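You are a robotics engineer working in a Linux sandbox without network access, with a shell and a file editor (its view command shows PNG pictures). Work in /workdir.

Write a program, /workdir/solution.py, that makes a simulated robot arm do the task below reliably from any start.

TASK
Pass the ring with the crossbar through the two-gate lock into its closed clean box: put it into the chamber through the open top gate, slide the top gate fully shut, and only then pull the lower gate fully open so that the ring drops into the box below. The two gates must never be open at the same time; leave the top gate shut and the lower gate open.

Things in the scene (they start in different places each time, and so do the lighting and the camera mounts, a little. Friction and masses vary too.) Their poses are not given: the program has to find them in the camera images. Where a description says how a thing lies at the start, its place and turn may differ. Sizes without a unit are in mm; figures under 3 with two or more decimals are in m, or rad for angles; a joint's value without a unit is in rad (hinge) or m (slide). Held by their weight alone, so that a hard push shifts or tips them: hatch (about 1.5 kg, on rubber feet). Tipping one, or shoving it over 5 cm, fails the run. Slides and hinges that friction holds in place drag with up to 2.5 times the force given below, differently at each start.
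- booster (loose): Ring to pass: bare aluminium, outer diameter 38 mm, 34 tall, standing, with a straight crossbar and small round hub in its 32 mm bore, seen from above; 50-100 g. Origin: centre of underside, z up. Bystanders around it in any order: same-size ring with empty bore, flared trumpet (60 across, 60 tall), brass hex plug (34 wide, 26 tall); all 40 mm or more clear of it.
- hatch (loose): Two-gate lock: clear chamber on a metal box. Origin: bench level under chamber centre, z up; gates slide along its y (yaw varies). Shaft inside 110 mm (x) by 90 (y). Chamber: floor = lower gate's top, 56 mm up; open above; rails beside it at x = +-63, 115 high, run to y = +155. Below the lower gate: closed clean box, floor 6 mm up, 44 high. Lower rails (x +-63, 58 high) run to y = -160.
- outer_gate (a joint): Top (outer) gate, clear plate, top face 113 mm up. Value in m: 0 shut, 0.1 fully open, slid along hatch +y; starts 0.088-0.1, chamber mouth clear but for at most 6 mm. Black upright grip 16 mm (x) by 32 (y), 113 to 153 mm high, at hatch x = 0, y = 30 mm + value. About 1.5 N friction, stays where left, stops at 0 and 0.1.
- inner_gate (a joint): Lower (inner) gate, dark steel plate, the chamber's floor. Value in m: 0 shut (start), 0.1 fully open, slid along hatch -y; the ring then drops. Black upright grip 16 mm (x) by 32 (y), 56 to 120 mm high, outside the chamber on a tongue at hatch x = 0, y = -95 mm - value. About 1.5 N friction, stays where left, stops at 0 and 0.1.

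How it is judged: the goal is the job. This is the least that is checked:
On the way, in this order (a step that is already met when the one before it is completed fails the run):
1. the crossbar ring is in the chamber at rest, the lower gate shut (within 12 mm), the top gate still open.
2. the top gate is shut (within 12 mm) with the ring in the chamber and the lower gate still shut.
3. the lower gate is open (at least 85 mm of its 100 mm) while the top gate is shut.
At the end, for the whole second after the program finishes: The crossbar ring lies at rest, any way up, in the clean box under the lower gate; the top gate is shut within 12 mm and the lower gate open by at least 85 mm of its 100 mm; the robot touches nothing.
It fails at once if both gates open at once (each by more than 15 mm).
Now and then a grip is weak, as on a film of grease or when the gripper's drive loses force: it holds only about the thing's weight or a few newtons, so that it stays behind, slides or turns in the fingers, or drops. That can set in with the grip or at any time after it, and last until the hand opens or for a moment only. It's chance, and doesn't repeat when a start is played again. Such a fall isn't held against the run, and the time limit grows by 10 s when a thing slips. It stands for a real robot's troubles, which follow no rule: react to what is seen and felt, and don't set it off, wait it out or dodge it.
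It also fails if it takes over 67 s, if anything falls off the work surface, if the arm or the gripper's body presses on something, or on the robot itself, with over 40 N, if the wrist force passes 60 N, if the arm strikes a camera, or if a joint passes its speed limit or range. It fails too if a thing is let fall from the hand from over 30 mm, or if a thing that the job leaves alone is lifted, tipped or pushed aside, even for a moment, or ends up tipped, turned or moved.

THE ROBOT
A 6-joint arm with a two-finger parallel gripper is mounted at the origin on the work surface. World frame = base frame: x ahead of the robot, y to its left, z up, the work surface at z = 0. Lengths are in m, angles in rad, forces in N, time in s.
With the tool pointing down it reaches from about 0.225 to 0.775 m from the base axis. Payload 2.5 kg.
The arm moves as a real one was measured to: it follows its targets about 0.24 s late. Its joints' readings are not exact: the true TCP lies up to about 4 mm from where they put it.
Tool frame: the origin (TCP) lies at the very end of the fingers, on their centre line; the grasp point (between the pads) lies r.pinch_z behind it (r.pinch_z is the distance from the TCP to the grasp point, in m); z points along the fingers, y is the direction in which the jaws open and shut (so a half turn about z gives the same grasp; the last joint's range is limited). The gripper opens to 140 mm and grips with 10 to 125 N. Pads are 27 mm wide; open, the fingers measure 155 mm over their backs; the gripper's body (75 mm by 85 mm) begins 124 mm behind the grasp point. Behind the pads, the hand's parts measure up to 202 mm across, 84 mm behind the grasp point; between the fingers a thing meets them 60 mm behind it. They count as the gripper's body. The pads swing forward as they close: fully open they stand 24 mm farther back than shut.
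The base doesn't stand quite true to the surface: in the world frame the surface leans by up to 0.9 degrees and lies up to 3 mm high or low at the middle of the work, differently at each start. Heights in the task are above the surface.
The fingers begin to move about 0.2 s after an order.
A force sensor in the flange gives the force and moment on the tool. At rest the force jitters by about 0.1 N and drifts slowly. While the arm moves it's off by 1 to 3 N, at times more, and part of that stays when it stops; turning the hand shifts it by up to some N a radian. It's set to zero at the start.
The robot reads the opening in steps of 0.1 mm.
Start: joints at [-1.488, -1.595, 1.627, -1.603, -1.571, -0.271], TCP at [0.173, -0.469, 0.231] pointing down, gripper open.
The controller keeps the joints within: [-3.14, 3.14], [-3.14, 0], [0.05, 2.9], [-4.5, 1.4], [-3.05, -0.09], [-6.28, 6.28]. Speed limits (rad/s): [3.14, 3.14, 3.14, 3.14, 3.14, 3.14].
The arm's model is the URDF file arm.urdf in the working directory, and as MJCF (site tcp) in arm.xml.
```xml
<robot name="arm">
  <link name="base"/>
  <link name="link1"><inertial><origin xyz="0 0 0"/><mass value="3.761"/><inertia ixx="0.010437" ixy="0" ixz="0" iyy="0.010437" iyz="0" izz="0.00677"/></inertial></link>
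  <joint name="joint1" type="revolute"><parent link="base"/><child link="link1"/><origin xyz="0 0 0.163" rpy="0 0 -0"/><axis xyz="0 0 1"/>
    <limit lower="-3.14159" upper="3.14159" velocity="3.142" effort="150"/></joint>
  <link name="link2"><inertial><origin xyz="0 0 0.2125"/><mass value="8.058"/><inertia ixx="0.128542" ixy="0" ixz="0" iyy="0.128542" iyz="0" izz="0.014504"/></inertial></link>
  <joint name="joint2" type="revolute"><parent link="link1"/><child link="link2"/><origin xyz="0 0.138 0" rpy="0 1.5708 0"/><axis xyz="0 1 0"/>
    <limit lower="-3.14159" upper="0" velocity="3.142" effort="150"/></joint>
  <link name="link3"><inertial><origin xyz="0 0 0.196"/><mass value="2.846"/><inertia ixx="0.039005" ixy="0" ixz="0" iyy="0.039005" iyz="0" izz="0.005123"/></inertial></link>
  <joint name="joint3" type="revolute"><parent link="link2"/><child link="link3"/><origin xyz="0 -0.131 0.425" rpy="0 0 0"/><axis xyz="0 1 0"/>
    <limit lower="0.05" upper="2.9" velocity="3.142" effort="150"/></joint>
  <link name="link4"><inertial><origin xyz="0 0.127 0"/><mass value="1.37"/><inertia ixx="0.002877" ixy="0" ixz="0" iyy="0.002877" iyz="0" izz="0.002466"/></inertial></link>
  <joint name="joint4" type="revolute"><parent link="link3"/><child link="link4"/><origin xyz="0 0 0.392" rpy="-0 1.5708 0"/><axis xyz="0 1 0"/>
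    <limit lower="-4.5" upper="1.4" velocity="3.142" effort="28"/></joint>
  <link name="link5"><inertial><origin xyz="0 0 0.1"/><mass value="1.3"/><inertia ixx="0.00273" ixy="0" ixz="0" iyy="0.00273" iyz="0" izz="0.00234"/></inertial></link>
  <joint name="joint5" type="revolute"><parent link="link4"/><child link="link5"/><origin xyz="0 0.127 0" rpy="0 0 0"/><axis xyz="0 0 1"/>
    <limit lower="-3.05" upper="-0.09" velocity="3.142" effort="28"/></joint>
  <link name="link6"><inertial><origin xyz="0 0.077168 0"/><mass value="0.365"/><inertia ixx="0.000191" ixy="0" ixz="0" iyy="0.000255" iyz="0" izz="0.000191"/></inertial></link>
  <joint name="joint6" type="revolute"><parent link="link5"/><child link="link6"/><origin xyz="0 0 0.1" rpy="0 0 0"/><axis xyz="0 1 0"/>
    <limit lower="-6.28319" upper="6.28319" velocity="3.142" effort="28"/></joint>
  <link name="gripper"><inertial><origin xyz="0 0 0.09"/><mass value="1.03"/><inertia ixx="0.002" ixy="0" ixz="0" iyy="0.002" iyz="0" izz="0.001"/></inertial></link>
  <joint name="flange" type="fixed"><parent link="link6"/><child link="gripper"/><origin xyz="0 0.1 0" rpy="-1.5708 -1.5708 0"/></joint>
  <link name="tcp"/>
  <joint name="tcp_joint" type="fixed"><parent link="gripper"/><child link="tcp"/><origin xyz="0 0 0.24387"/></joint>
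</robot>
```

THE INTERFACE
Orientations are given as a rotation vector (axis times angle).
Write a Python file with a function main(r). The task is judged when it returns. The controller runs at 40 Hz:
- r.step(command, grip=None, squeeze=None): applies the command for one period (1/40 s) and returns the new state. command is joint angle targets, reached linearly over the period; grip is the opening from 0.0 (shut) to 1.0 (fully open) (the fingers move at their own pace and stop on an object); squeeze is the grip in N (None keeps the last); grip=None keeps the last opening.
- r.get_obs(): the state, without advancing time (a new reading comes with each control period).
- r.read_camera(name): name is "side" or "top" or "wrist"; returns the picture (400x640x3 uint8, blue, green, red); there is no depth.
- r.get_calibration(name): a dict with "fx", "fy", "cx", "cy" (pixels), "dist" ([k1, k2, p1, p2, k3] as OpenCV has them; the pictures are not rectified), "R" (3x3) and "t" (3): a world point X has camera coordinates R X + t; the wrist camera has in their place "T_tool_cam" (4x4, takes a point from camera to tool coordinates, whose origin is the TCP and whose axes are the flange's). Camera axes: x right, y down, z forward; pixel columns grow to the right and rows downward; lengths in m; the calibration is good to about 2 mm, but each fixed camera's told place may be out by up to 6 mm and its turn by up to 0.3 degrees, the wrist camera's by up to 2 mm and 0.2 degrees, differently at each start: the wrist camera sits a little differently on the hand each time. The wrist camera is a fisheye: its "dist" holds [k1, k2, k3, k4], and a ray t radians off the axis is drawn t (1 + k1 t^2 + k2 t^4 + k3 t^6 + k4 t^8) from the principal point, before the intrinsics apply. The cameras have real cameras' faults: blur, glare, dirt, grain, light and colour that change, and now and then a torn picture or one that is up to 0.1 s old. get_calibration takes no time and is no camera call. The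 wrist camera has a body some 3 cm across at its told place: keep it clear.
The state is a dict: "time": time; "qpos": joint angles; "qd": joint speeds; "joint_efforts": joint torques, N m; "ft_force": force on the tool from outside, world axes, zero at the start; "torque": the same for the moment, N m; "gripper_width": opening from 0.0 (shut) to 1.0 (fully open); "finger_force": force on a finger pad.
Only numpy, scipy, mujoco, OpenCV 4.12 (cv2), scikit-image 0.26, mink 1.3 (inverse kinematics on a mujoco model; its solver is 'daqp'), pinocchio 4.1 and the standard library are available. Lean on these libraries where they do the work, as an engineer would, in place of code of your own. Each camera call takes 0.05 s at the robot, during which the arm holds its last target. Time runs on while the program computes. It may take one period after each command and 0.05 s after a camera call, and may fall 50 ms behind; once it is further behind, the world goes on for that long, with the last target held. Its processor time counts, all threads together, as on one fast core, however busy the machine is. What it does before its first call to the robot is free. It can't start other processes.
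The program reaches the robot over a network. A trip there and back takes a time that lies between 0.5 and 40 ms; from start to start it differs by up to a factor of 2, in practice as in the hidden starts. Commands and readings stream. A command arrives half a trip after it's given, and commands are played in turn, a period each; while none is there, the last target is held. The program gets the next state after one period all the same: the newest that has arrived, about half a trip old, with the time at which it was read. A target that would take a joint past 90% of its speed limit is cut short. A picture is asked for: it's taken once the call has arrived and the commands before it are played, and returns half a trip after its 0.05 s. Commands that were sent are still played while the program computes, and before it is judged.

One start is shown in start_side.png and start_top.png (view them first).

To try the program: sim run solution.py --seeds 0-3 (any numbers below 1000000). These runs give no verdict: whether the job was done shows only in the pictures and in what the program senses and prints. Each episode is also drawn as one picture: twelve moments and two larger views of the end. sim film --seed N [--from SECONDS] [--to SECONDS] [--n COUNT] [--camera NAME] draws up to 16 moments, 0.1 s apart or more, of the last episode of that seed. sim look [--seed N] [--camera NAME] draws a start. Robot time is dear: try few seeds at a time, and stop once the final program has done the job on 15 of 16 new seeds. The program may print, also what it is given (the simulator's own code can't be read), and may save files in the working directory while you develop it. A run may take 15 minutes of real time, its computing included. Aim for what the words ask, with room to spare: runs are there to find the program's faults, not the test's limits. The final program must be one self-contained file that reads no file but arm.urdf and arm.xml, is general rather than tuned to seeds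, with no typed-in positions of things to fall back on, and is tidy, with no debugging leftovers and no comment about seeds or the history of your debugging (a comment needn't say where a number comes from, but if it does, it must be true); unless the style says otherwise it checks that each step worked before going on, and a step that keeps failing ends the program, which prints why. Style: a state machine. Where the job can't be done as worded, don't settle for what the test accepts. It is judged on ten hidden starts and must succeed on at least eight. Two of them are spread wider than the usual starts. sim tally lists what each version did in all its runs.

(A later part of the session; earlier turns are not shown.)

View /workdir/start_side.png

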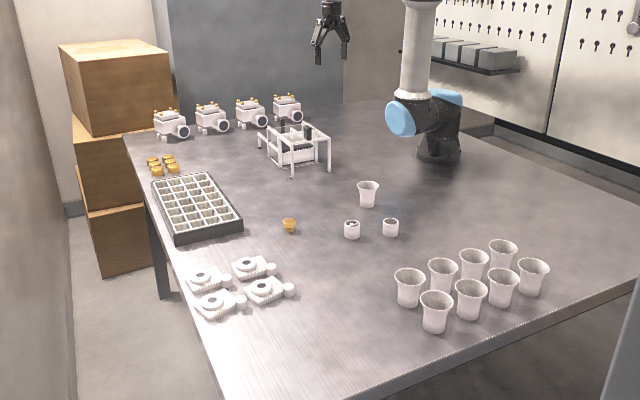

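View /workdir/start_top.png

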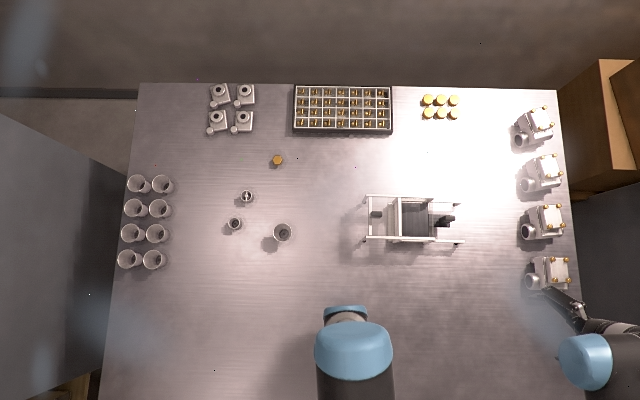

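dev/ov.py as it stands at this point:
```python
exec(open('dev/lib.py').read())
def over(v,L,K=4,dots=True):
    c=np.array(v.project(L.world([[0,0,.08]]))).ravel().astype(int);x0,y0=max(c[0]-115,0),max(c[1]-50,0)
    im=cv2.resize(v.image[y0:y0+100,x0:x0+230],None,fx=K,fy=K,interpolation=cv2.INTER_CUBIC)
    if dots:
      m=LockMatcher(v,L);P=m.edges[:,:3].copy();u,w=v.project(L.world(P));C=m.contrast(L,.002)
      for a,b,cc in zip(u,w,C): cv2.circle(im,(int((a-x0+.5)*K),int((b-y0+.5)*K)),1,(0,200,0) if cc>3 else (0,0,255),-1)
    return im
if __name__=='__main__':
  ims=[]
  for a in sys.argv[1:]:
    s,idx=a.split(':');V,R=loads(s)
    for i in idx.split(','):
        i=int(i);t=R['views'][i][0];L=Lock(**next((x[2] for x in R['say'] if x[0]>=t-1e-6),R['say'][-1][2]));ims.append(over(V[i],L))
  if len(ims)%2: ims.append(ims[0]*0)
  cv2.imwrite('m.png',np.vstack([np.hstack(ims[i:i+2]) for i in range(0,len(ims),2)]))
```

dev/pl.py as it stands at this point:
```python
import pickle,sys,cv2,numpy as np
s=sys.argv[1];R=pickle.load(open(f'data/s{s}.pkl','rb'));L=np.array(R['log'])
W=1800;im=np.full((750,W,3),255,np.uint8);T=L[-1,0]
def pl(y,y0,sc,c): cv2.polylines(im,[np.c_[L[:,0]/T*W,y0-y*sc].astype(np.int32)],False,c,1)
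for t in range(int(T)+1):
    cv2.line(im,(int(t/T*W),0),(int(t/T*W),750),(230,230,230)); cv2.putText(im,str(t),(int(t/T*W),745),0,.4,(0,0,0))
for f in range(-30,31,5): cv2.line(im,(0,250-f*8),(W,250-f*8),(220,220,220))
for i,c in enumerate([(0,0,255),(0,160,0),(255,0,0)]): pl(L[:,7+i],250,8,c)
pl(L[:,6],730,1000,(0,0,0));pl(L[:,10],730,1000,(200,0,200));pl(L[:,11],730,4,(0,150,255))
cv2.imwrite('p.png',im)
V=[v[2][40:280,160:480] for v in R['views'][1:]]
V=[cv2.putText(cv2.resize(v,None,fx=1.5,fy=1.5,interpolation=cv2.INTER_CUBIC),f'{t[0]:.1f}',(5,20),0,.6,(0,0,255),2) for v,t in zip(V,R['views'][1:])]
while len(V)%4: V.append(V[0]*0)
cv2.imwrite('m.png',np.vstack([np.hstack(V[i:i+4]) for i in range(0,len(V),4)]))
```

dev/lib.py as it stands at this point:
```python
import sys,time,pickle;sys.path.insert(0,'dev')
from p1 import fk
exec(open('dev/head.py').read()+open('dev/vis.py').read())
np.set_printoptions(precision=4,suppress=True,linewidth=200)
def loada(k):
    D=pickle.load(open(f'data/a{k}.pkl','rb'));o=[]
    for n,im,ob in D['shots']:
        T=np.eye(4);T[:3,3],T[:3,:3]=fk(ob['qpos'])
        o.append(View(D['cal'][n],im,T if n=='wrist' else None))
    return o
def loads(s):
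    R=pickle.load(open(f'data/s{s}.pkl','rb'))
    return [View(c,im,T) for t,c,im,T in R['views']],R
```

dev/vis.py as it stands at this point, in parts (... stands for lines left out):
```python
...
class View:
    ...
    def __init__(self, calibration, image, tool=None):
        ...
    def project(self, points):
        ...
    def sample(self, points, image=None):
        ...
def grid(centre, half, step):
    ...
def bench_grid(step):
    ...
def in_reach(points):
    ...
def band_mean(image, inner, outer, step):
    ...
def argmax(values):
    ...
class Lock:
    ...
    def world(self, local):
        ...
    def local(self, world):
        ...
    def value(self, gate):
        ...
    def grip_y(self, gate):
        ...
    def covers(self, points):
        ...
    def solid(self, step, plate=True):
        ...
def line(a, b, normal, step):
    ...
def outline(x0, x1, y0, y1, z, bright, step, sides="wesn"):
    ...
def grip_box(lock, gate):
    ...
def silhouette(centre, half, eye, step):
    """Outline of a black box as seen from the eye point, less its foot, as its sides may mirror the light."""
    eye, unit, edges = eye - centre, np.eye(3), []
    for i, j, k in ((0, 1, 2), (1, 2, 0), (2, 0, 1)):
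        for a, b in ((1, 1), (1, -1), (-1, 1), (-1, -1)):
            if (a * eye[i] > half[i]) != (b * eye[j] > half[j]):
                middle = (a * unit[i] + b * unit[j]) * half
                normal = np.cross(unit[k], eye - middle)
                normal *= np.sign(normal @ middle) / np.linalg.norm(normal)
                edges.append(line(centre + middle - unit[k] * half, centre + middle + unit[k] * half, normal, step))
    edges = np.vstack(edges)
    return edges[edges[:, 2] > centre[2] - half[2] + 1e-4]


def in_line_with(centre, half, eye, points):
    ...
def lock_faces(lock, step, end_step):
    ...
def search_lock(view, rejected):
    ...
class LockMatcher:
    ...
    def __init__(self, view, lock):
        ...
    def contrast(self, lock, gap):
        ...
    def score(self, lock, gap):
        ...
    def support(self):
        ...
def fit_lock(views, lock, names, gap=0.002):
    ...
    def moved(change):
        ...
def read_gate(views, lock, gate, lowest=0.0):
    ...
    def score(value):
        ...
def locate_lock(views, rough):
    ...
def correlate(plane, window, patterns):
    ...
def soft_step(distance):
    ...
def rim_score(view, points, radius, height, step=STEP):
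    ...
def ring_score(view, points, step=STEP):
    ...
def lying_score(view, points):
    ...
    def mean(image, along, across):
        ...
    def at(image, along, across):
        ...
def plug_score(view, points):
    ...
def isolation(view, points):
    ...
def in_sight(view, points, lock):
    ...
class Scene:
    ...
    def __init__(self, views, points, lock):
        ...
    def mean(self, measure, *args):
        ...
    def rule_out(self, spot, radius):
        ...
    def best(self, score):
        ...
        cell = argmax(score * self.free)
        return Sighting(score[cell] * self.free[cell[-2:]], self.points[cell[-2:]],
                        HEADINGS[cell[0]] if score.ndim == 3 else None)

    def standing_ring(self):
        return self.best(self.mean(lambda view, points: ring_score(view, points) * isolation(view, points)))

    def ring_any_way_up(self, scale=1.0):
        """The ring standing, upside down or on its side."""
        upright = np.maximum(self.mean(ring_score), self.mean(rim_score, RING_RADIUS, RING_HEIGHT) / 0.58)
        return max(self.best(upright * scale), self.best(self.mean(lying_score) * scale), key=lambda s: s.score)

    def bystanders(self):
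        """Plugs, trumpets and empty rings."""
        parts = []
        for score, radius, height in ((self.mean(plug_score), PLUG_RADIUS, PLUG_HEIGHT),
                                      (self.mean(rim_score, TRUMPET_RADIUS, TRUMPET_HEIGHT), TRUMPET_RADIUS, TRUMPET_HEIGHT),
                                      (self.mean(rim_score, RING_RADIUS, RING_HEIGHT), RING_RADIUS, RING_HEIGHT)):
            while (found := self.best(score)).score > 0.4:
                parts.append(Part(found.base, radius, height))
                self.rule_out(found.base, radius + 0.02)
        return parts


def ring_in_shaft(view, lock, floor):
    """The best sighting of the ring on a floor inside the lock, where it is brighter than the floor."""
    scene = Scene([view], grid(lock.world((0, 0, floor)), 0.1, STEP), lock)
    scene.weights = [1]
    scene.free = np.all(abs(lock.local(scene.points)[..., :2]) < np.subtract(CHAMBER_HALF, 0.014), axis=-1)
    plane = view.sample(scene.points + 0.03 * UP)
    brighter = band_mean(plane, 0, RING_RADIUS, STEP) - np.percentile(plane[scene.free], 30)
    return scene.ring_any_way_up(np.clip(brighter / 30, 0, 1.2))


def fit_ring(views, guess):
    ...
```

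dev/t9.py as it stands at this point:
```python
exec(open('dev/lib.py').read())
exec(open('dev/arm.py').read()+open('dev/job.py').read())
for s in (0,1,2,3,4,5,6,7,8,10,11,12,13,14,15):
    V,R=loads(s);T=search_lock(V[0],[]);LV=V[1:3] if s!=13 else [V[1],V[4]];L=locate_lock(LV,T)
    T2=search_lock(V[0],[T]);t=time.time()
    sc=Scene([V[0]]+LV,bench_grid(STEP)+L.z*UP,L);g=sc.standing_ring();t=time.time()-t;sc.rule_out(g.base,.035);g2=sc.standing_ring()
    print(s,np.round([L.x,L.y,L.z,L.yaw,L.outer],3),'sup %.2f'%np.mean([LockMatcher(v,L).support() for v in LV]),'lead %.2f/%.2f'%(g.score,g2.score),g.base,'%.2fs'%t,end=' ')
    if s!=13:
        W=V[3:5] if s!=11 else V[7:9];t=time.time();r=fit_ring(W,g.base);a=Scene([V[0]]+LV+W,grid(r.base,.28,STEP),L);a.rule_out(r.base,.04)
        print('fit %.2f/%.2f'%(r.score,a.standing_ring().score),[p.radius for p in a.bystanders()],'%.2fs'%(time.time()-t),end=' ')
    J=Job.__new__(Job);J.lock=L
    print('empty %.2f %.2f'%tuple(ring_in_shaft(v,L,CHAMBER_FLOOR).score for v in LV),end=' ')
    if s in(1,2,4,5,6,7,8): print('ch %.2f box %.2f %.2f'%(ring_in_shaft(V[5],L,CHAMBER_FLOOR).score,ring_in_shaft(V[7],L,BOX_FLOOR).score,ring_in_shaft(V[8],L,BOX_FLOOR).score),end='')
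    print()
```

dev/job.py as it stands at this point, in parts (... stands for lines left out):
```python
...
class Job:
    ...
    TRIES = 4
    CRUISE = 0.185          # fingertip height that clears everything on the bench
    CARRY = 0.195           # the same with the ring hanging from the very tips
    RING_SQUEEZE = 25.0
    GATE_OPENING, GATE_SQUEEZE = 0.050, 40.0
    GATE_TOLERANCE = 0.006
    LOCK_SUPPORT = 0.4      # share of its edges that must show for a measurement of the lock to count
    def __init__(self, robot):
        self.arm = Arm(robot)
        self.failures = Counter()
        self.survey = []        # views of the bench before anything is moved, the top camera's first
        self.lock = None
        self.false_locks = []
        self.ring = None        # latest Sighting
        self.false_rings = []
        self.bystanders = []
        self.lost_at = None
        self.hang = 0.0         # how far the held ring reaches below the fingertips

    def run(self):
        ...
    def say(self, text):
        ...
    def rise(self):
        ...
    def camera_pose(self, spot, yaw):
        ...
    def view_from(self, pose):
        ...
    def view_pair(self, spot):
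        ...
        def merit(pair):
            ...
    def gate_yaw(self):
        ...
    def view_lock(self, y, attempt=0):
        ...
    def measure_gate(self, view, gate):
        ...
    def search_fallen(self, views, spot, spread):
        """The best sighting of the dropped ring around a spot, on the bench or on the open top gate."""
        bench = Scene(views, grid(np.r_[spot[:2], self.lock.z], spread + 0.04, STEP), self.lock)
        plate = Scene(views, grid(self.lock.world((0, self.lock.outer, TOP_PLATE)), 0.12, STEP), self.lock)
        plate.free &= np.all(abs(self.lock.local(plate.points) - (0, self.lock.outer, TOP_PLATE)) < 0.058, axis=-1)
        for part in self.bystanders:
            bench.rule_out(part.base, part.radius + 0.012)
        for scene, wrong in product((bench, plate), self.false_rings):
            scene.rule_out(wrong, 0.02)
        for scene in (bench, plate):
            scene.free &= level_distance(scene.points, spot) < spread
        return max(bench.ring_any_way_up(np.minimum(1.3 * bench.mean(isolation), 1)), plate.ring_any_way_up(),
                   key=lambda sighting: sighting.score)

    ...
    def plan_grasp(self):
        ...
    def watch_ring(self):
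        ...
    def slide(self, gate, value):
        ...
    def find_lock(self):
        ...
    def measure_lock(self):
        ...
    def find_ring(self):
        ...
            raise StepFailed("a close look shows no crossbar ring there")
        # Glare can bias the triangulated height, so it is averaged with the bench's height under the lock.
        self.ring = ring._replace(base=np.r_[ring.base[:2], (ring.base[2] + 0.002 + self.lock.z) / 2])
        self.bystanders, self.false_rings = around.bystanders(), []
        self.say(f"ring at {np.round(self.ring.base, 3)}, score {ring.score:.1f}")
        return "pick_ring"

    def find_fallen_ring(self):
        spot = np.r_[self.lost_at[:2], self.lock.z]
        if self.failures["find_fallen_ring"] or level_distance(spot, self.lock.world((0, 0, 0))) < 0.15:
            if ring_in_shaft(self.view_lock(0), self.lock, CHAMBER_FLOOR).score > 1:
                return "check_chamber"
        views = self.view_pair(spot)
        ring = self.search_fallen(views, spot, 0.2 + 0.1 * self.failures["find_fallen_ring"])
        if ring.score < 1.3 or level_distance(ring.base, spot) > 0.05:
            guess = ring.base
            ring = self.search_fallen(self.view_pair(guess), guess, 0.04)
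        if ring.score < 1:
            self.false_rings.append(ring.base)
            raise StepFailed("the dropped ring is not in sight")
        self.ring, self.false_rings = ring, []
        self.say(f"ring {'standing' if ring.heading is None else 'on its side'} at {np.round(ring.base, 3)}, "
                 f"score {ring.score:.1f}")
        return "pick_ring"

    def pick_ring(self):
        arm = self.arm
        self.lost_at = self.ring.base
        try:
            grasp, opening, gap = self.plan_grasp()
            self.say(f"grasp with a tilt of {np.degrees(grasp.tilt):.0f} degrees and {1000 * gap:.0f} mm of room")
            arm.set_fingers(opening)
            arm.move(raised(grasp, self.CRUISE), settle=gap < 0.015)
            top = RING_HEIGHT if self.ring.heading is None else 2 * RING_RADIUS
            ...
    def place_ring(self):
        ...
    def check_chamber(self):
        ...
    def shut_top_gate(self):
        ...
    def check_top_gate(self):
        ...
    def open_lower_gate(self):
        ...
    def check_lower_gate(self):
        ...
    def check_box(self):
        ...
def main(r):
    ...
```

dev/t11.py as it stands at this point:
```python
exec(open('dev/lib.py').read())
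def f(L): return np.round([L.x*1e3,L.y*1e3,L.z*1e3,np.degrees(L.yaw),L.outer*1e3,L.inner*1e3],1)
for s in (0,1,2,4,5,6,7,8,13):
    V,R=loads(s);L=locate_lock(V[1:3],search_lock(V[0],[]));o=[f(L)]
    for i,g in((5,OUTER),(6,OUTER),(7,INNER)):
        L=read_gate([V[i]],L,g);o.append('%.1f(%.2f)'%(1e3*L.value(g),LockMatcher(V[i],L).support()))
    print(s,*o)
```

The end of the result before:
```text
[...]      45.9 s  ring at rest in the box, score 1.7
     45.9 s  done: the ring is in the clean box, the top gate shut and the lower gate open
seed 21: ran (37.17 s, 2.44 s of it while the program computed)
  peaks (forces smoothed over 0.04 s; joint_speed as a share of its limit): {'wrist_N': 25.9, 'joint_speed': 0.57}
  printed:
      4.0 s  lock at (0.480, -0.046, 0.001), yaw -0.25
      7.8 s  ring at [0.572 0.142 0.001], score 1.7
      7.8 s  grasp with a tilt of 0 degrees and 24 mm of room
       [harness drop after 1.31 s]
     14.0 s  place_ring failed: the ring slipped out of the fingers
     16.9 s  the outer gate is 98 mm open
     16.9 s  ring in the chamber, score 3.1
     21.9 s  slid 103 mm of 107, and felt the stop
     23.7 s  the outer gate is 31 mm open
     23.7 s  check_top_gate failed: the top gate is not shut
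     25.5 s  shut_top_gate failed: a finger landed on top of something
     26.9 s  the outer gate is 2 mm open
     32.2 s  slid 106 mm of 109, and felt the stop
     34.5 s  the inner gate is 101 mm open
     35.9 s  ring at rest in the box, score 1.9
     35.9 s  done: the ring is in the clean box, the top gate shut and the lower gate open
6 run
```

```bash
cd /workdir; python - <<'E'
import pickle
for s in (16,21,18):
    R=pickle.load(open(f'data/s{s}.pkl','rb'));print(s,[(i,round(v[0],1)) for i,v in enumerate(R['views'])])
E
python dev/ov.py 16:8,9,10 21:6,7,8 18:-4,-1; cp m.png m2.png; python dev/pl.py 18
```

View /workdir/m2.png

View /workdir/m.png

```text
16 [(0, 0.3), (1, 2.4), (2, 3.7), (3, 5.9), (4, 7.2), (5, 12.9), (6, 14.2), (7, 15.4), (8, 16.8), (9, 29.8), (10, 36.7), (11, 44.3), (12, 48.4), (13, 49.4), (14, 50.3)]
21 [(0, 0.3), (1, 2.7), (2, 4.0), (3, 6.5), (4, 7.8), (5, 16.0), (6, 16.9), (7, 23.7), (8, 26.9), (9, 34.5), (10, 35.0), (11, 35.9)]
18 [(0, 0.3), (1, 2.8), (2, 4.2), (3, 6.5), (4, 7.8), (5, 15.7), (6, 16.9), (7, 18.2), (8, 19.5), (9, 20.8), (10, 22.2), (11, 23.3), (12, 24.7), (13, 26.8), (14, 28.2), (15, 29.9), (16, 31.1), (17, 32.5), (18, 34.3), (19, 35.6), (20, 47.9), (21, 55.0), (22, 62.8), (23, 63.2), (24, 64.1), (25, 65.1), (26, 66.0)]
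```

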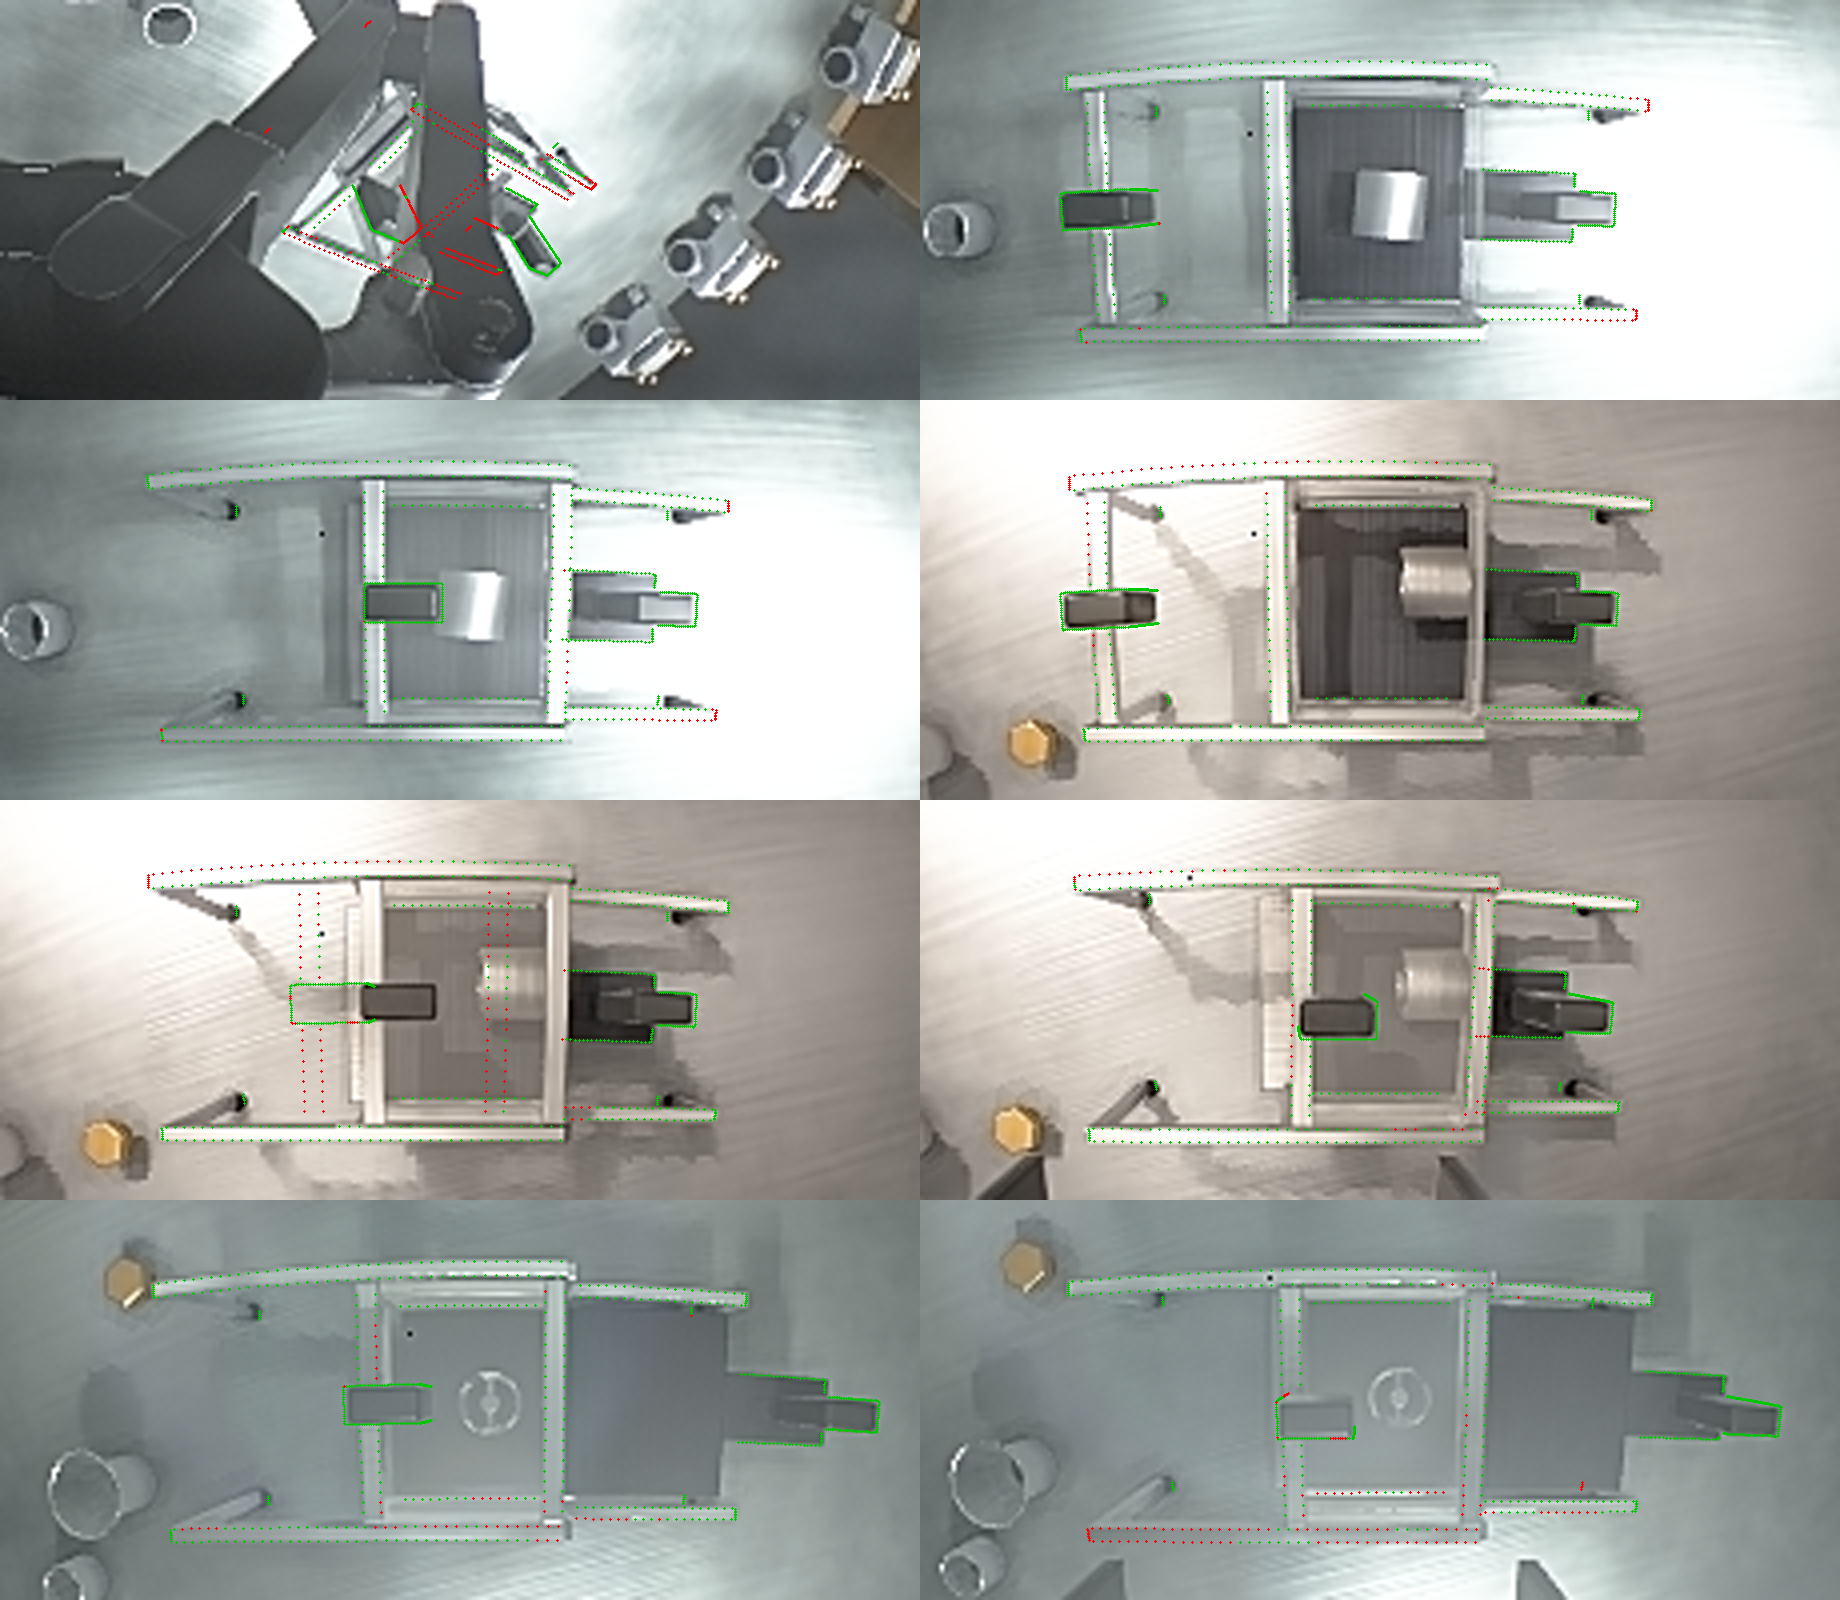

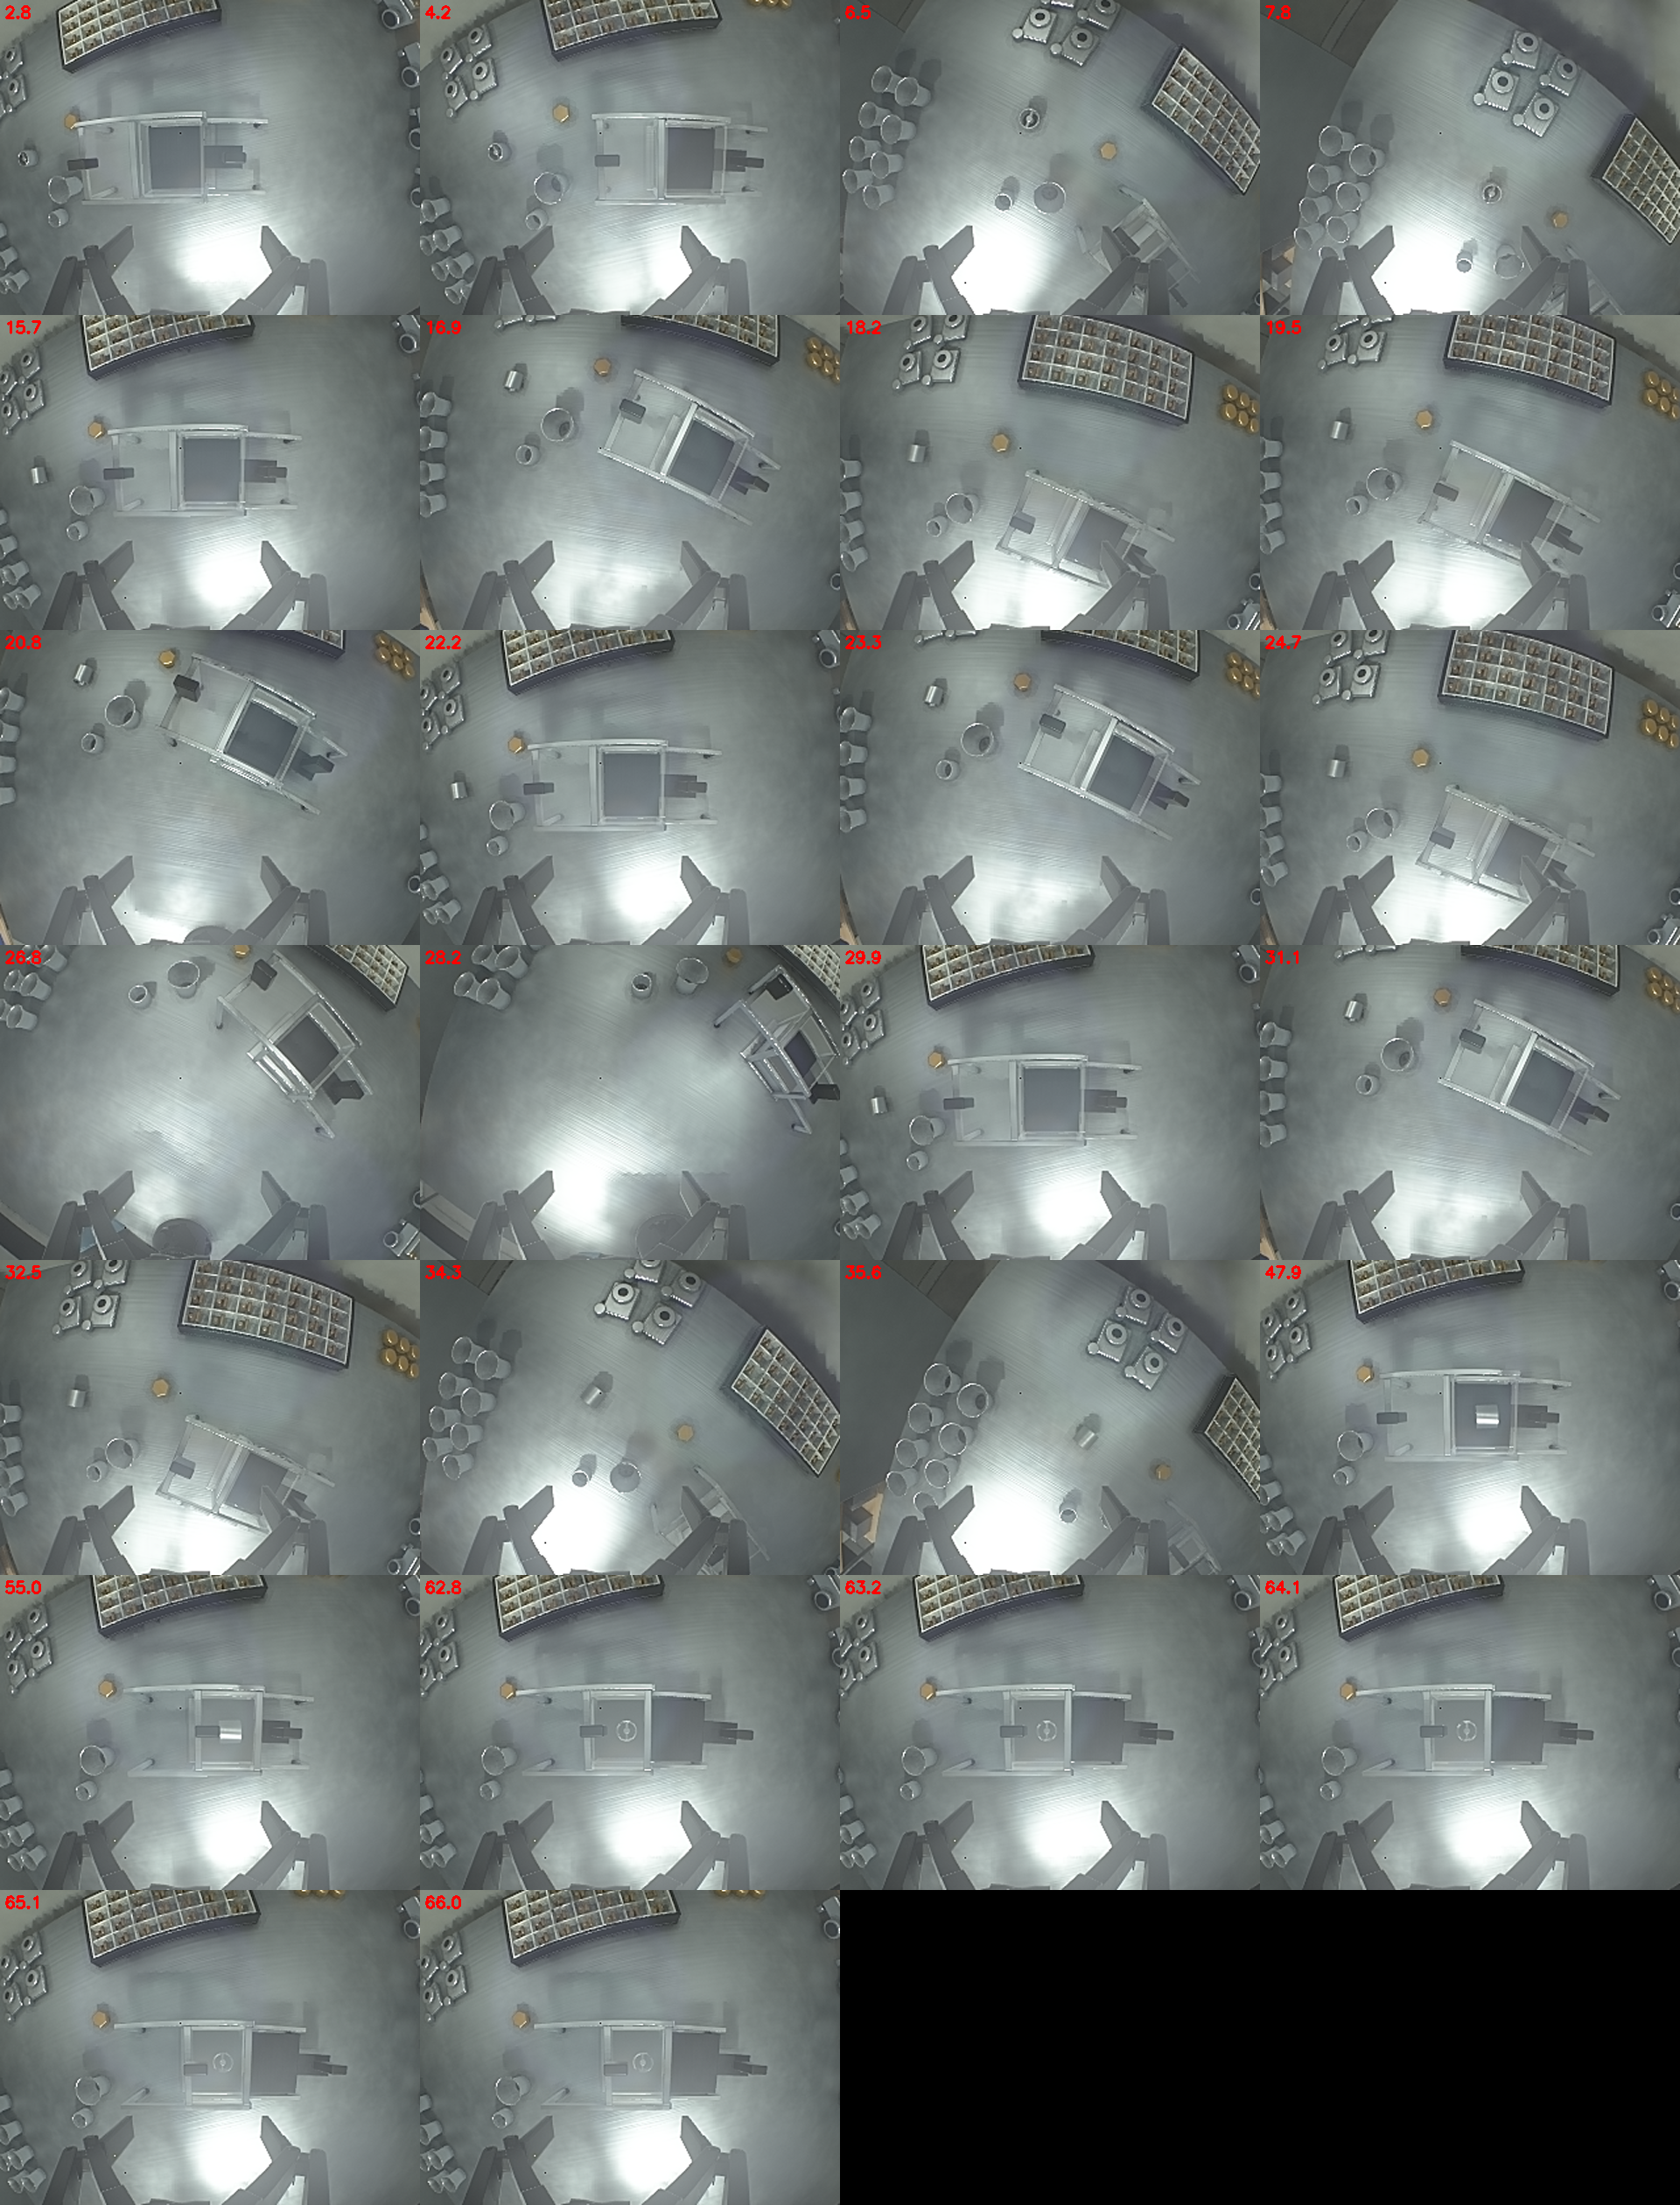

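```bash
cd /workdir; python - <<'E'
exec(open('dev/ed.py').read())
s=open('dev/vis.py').read()
s=between(s,"                normal = np.cross(unit[k], eye - middle)","    edges = np.vstack(edges)\n",'''                normal = np.cross(unit[k], (eye - middle) / np.linalg.norm(eye - middle))
                foreshortening = np.linalg.norm(normal)
                normal *= np.sign(normal @ middle) / foreshortening
                ends = centre + middle - unit[k] * half, centre + middle + unit[k] * half
                edges.append(line(*ends, normal, step / foreshortening))
''')
s=between(s,"    def ring_any_way_up","    def bystanders",'''    def ring_any_way_up(self, upright_weight=1.0, lying_weight=1.0):
        """The ring standing, upside down or on its side."""
        upright = np.maximum(self.mean(ring_score), self.mean(rim_score, RING_RADIUS, RING_HEIGHT) / 0.58)
        return max(self.best(upright * upright_weight), self.best(self.mean(lying_score) * lying_weight),
                   key=lambda sighting: sighting.score)

''')
s=sub(s,"scene.ring_any_way_up(np.clip(brighter / 30, 0, 1.2))","scene.ring_any_way_up(lying_weight=np.clip(brighter / 30, 0, 1.2))")
s=sub(s,'''inside the lock, where it is brighter than the floor."""''','''inside the lock.

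    Bands of shadow can mimic the ring on its side, so that counts only where it is brighter than the floor.
    """''')
open('dev/vis.py','w').write(s)
s=open('dev/job.py').read()
s=sub(s,'''        return max(bench.ring_any_way_up(np.minimum(1.3 * bench.mean(isolation), 1)), plate.ring_any_way_up(),
                   key=lambda sighting: sighting.score)''','''        weight = np.minimum(1.3 * bench.mean(isolation), 1)
        return max(bench.ring_any_way_up(weight, weight), plate.ring_any_way_up(), key=lambda sighting: sighting.score)''')
s=between(s,"    def find_fallen_ring","        self.ring, self.false_rings = ring, []",'''    def find_fallen_ring(self):
        spot = np.r_[self.lost_at[:2], self.lock.z]
        first_try = not self.false_rings
        if first_try:
            self.fall_views = []
        if first_try == (level_distance(spot, self.lock.world((0, 0, 0))) < 0.15):
            self.fall_views.append(self.view_lock(0))
            if ring_in_shaft(self.fall_views[-1], self.lock, CHAMBER_FLOOR).score > 1:
                return "check_chamber"
        if first_try:
            self.fall_views += self.view_pair(spot)
        ring = self.search_fallen(self.fall_views[-3:], spot, 0.15)
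        if ring.score < 1.3:
            ring = self.search_fallen(self.fall_views[-3:], spot, 0.45)
        if ring.score < 1.3 or level_distance(ring.base, spot) > 0.06 or not first_try:
            guess = ring.base
            self.fall_views += self.view_pair(guess)
            ring = self.search_fallen(self.fall_views[-2:], guess, 0.04)
            if ring.score < 1:
                self.false_rings.append(guess)
                raise StepFailed("the dropped ring is not in sight")
''')
s=sub(s,"        self.lost_at = None\n","        self.lost_at = None\n        self.fall_views = []\n")
open('dev/job.py','w').write(s)
E
cat > dev/t11.py <<'E'
exec(open('dev/lib.py').read())
exec(open('dev/arm.py').read()+open('dev/job.py').read())
def f(L): return np.round([L.x*1e3,L.y*1e3,L.z*1e3,np.degrees(L.yaw),L.outer*1e3,L.inner*1e3],1)
for s in sys.argv[1:]:
    V,R=loads(s);L=locate_lock(V[1:3],search_lock(V[0],[]));o=[f(L)]
    for (t,*_),v in zip(R['views'],V):
        m=[x[1] for x in R['say'] if abs(x[0]-t)<.01 and ('gate at' in x[1] or 'mm open' in x[1])]
        if not m: continue
        g=OUTER if 'outer' in m[0] else INNER
        vals=np.arange(-.012,.113,.003);P=np.array([LockMatcher(v,T).score(T,.003) for T in(replace(L,**{g.name:a}) for a in vals)]);P-=np.median(P)
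        L=read_gate([v],L,g);o.append('%.1f(%.2f,rival %.2f)'%(1e3*L.value(g),LockMatcher(v,L).support(),P[abs(vals-L.value(g))>.012].max()/P.max()))
        if g is OUTER and L.outer>.05: o.append('ch%.1f'%ring_in_shaft(v,L,CHAMBER_FLOOR).score)
    print(s,*o,'box%.1f'%ring_in_shaft(V[-1],L,BOX_FLOOR).score,'empty%.2f'%max(ring_in_shaft(v,L,CHAMBER_FLOOR).score for v in V[1:3]))
E
python dev/t11.py 0 1 2 4 5 6 7 8 13 16 17 18 19 20 21
cat > dev/t12.py <<'E'
exec(open('dev/lib.py').read())
exec(open('dev/arm.py').read()+open('dev/job.py').read())
for s,idx in ((16,(5,6)),(17,(5,6,7)),(18,(5,6,7)),(19,(5,6)),(20,(5,6)),(10,(5,6)),(12,(5,6)),(14,(5,6)),(3,(5,6))):
    V,R=loads(s);J=Job.__new__(Job);L=J.lock=locate_lock(V[1:3],search_lock(V[0],[]));J.false_rings=[]
    ring=next(x[3] for x in R['say'] if x[3] is not None)
    a=Scene(V[:5],grid(ring,.28,STEP),L);a.rule_out(ring,.04);J.bystanders=a.bystanders()
    W=[V[i] for i in idx];spot=(W[-1].eye+W[-2].eye)/2;t=time.time();r=J.search_fallen(W,spot,.45);t=time.time()-t;J.false_rings=[r.base];r2=J.search_fallen(W,spot,.45)
    print(s,'%.2f'%r.score,r.base,r.heading,'| next %.2f'%r2.score,r2.base,r2.heading,'| truth',R['say'][-1][3],'%.1fs'%t)
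E
python dev/t12.py
```

```text
0 [ 588.5 -157.9    1.   -16.8   97.     0. ] 93.7(0.76,rival 0.56) ch1.7 -0.7(0.83,rival 0.35) 98.2(0.81,rival 0.45) box2.8 empty0.90
1 [443.2 -33.6  -0.4  15.3  92.4   0. ] 92.2(0.93,rival 0.47) ch1.8 0.6(0.95,rival 0.28) 99.3(0.93,rival 0.36) box2.7 empty0.87
2 [599.9 -94.7  -3.2 -14.2  96.1   0. ] 96.4(0.95,rival 0.40) ch1.7 0.8(0.92,rival 0.34) 98.7(0.91,rival 0.54) box1.7 empty0.75
4 [571.5 -73.6   0.3 -14.5  96.2   0. ] 95.7(0.98,rival 0.37) ch1.6 1.2(0.96,rival 0.29) 99.3(0.94,rival 0.40) box4.8 empty0.78
5 [ 486.  -122.    -5.3   -7.5   89.2    0. ] 88.6(0.95,rival 0.41) ch1.6 -0.0(0.94,rival 0.35) 98.5(0.92,rival 0.42) box1.5 empty0.85
6 [517.7 -32.5   1.9  -4.5 100.2   0. ] 100.6(0.96,rival 0.45) ch1.6 0.4(0.93,rival 0.27) 99.8(0.92,rival 0.41) box2.1 empty0.80
7 [ 482.2 -186.8   -2.3   -9.4   91.7    0. ] 91.0(0.97,rival 0.38) ch1.7 -0.4(0.96,rival 0.29) 98.9(0.95,rival 0.43) box4.0 empty0.81
8 [ 548.5 -126.8   -1.     9.6   99.4    0. ] 99.0(0.95,rival 0.28) ch1.7 1.0(0.90,rival 0.30) 99.2(0.91,rival 0.37) box3.0 empty0.74
13 [572.6 -22.2  -1.3  -8.3  90.6   0. ] 90.1(0.89,rival 0.40) ch1.7 1.3(0.89,rival 0.24) 99.3(0.83,rival 0.43) box2.1 empty0.81
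16 [436.4 -60.6   2.2  -5.4  95.4   0. ] 95.5(0.95,rival 0.38) ch5.6 0.7(0.94,rival 0.25) 71.3(0.90,rival 0.81) 98.1(0.85,rival 0.79) box2.5 empty0.84
17 [ 496.2 -106.1   -0.6   -4.6   91.     0. ] 90.5(0.94,rival 0.39) ch1.8 -0.2(0.97,rival 0.13) 99.0(0.94,rival 0.53) box3.1 empty0.80
18 [497.4   4.1   2.9 -14.4  98.9   0. ] 99.3(0.87,rival 0.45) ch4.8 -0.1(0.91,rival 0.12) 98.4(0.89,rival 0.48) box1.3 empty0.75
19 [ 539.  -158.7   -2.5  -15.2   91.1    0. ] 91.0(0.94,rival 0.28) ch1.7 -0.3(0.86,rival 0.31) 98.0(0.91,rival 0.82) box1.5 empty0.78
20 [ 433.  -142.3    1.1    0.8   94.1    0. ] 93.4(0.82,rival 0.44) ch5.1 1.8(0.86,rival 0.18) 99.7(0.87,rival 0.57) box1.6 empty0.92
21 [480.3 -45.8   1.6 -14.4  97.3   0. ] 97.3(0.94,rival 0.35) ch3.1 1.8(0.92,rival 0.35) 2.0(0.91,rival 0.19) 100.4(0.91,rival 0.45) box1.7 empty0.85
16 1.92 [0.5716 0.3238 0.0022] 1.5707963267948966 | next 1.60 [0.4733 0.0363 0.1152] 0.0 | truth [0.5716 0.3238 0.0019] 1.4s
17 1.09 [0.4695 0.0087 0.1124] None | next 0.93 [ 0.7527 -0.1336 -0.0006] None | truth [0.4696 0.0072 0.1121] 2.5s
18 2.36 [0.6085 0.3896 0.0029] 2.8797932657906435 | next 0.96 [0.2525 0.1396 0.0029] None | truth [0.6045 0.389  0.0022] 2.3s
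19 1.38 [ 0.5214 -0.0477 -0.0025] 1.3089969389957472 | next 1.37 [ 0.6934 -0.0137 -0.0025] None | truth [ 0.6934 -0.0117 -0.0029] 1.2s
20 1.89 [0.466  0.4741 0.0011] 2.0943951023931953 | next 1.14 [ 0.4557 -0.0422  0.1141] 2.8797932657906435 | truth [0.466  0.4721 0.0009] 1.6s
10 1.75 [ 0.5439 -0.1227  0.1113] 2.8797932657906435 | next 1.08 [ 0.4685  0.1936 -0.0017] None | truth [ 0.6325  0.176  -0.0026] 1.8s
12 2.54 [0.5904 0.1074 0.0019] 0.2617993877991494 | next 0.90 [0.5383 0.054  0.1149] 2.8797932657906435 | truth [ 0.5445  0.234  -0.    ] 1.2s
14 3.05 [ 0.5583  0.3752 -0.0008] 2.0943951023931953 | next 0.96 [0.5088 0.0244 0.1122] None | truth [ 0.4915  0.451  -0.0029] 1.6s
3 1.64 [ 0.4893  0.2589 -0.0045] None | next 1.30 [ 0.4537 -0.0171  0.1085] 0.0 | truth [ 0.4895  0.261  -0.0037] 1.5s
```

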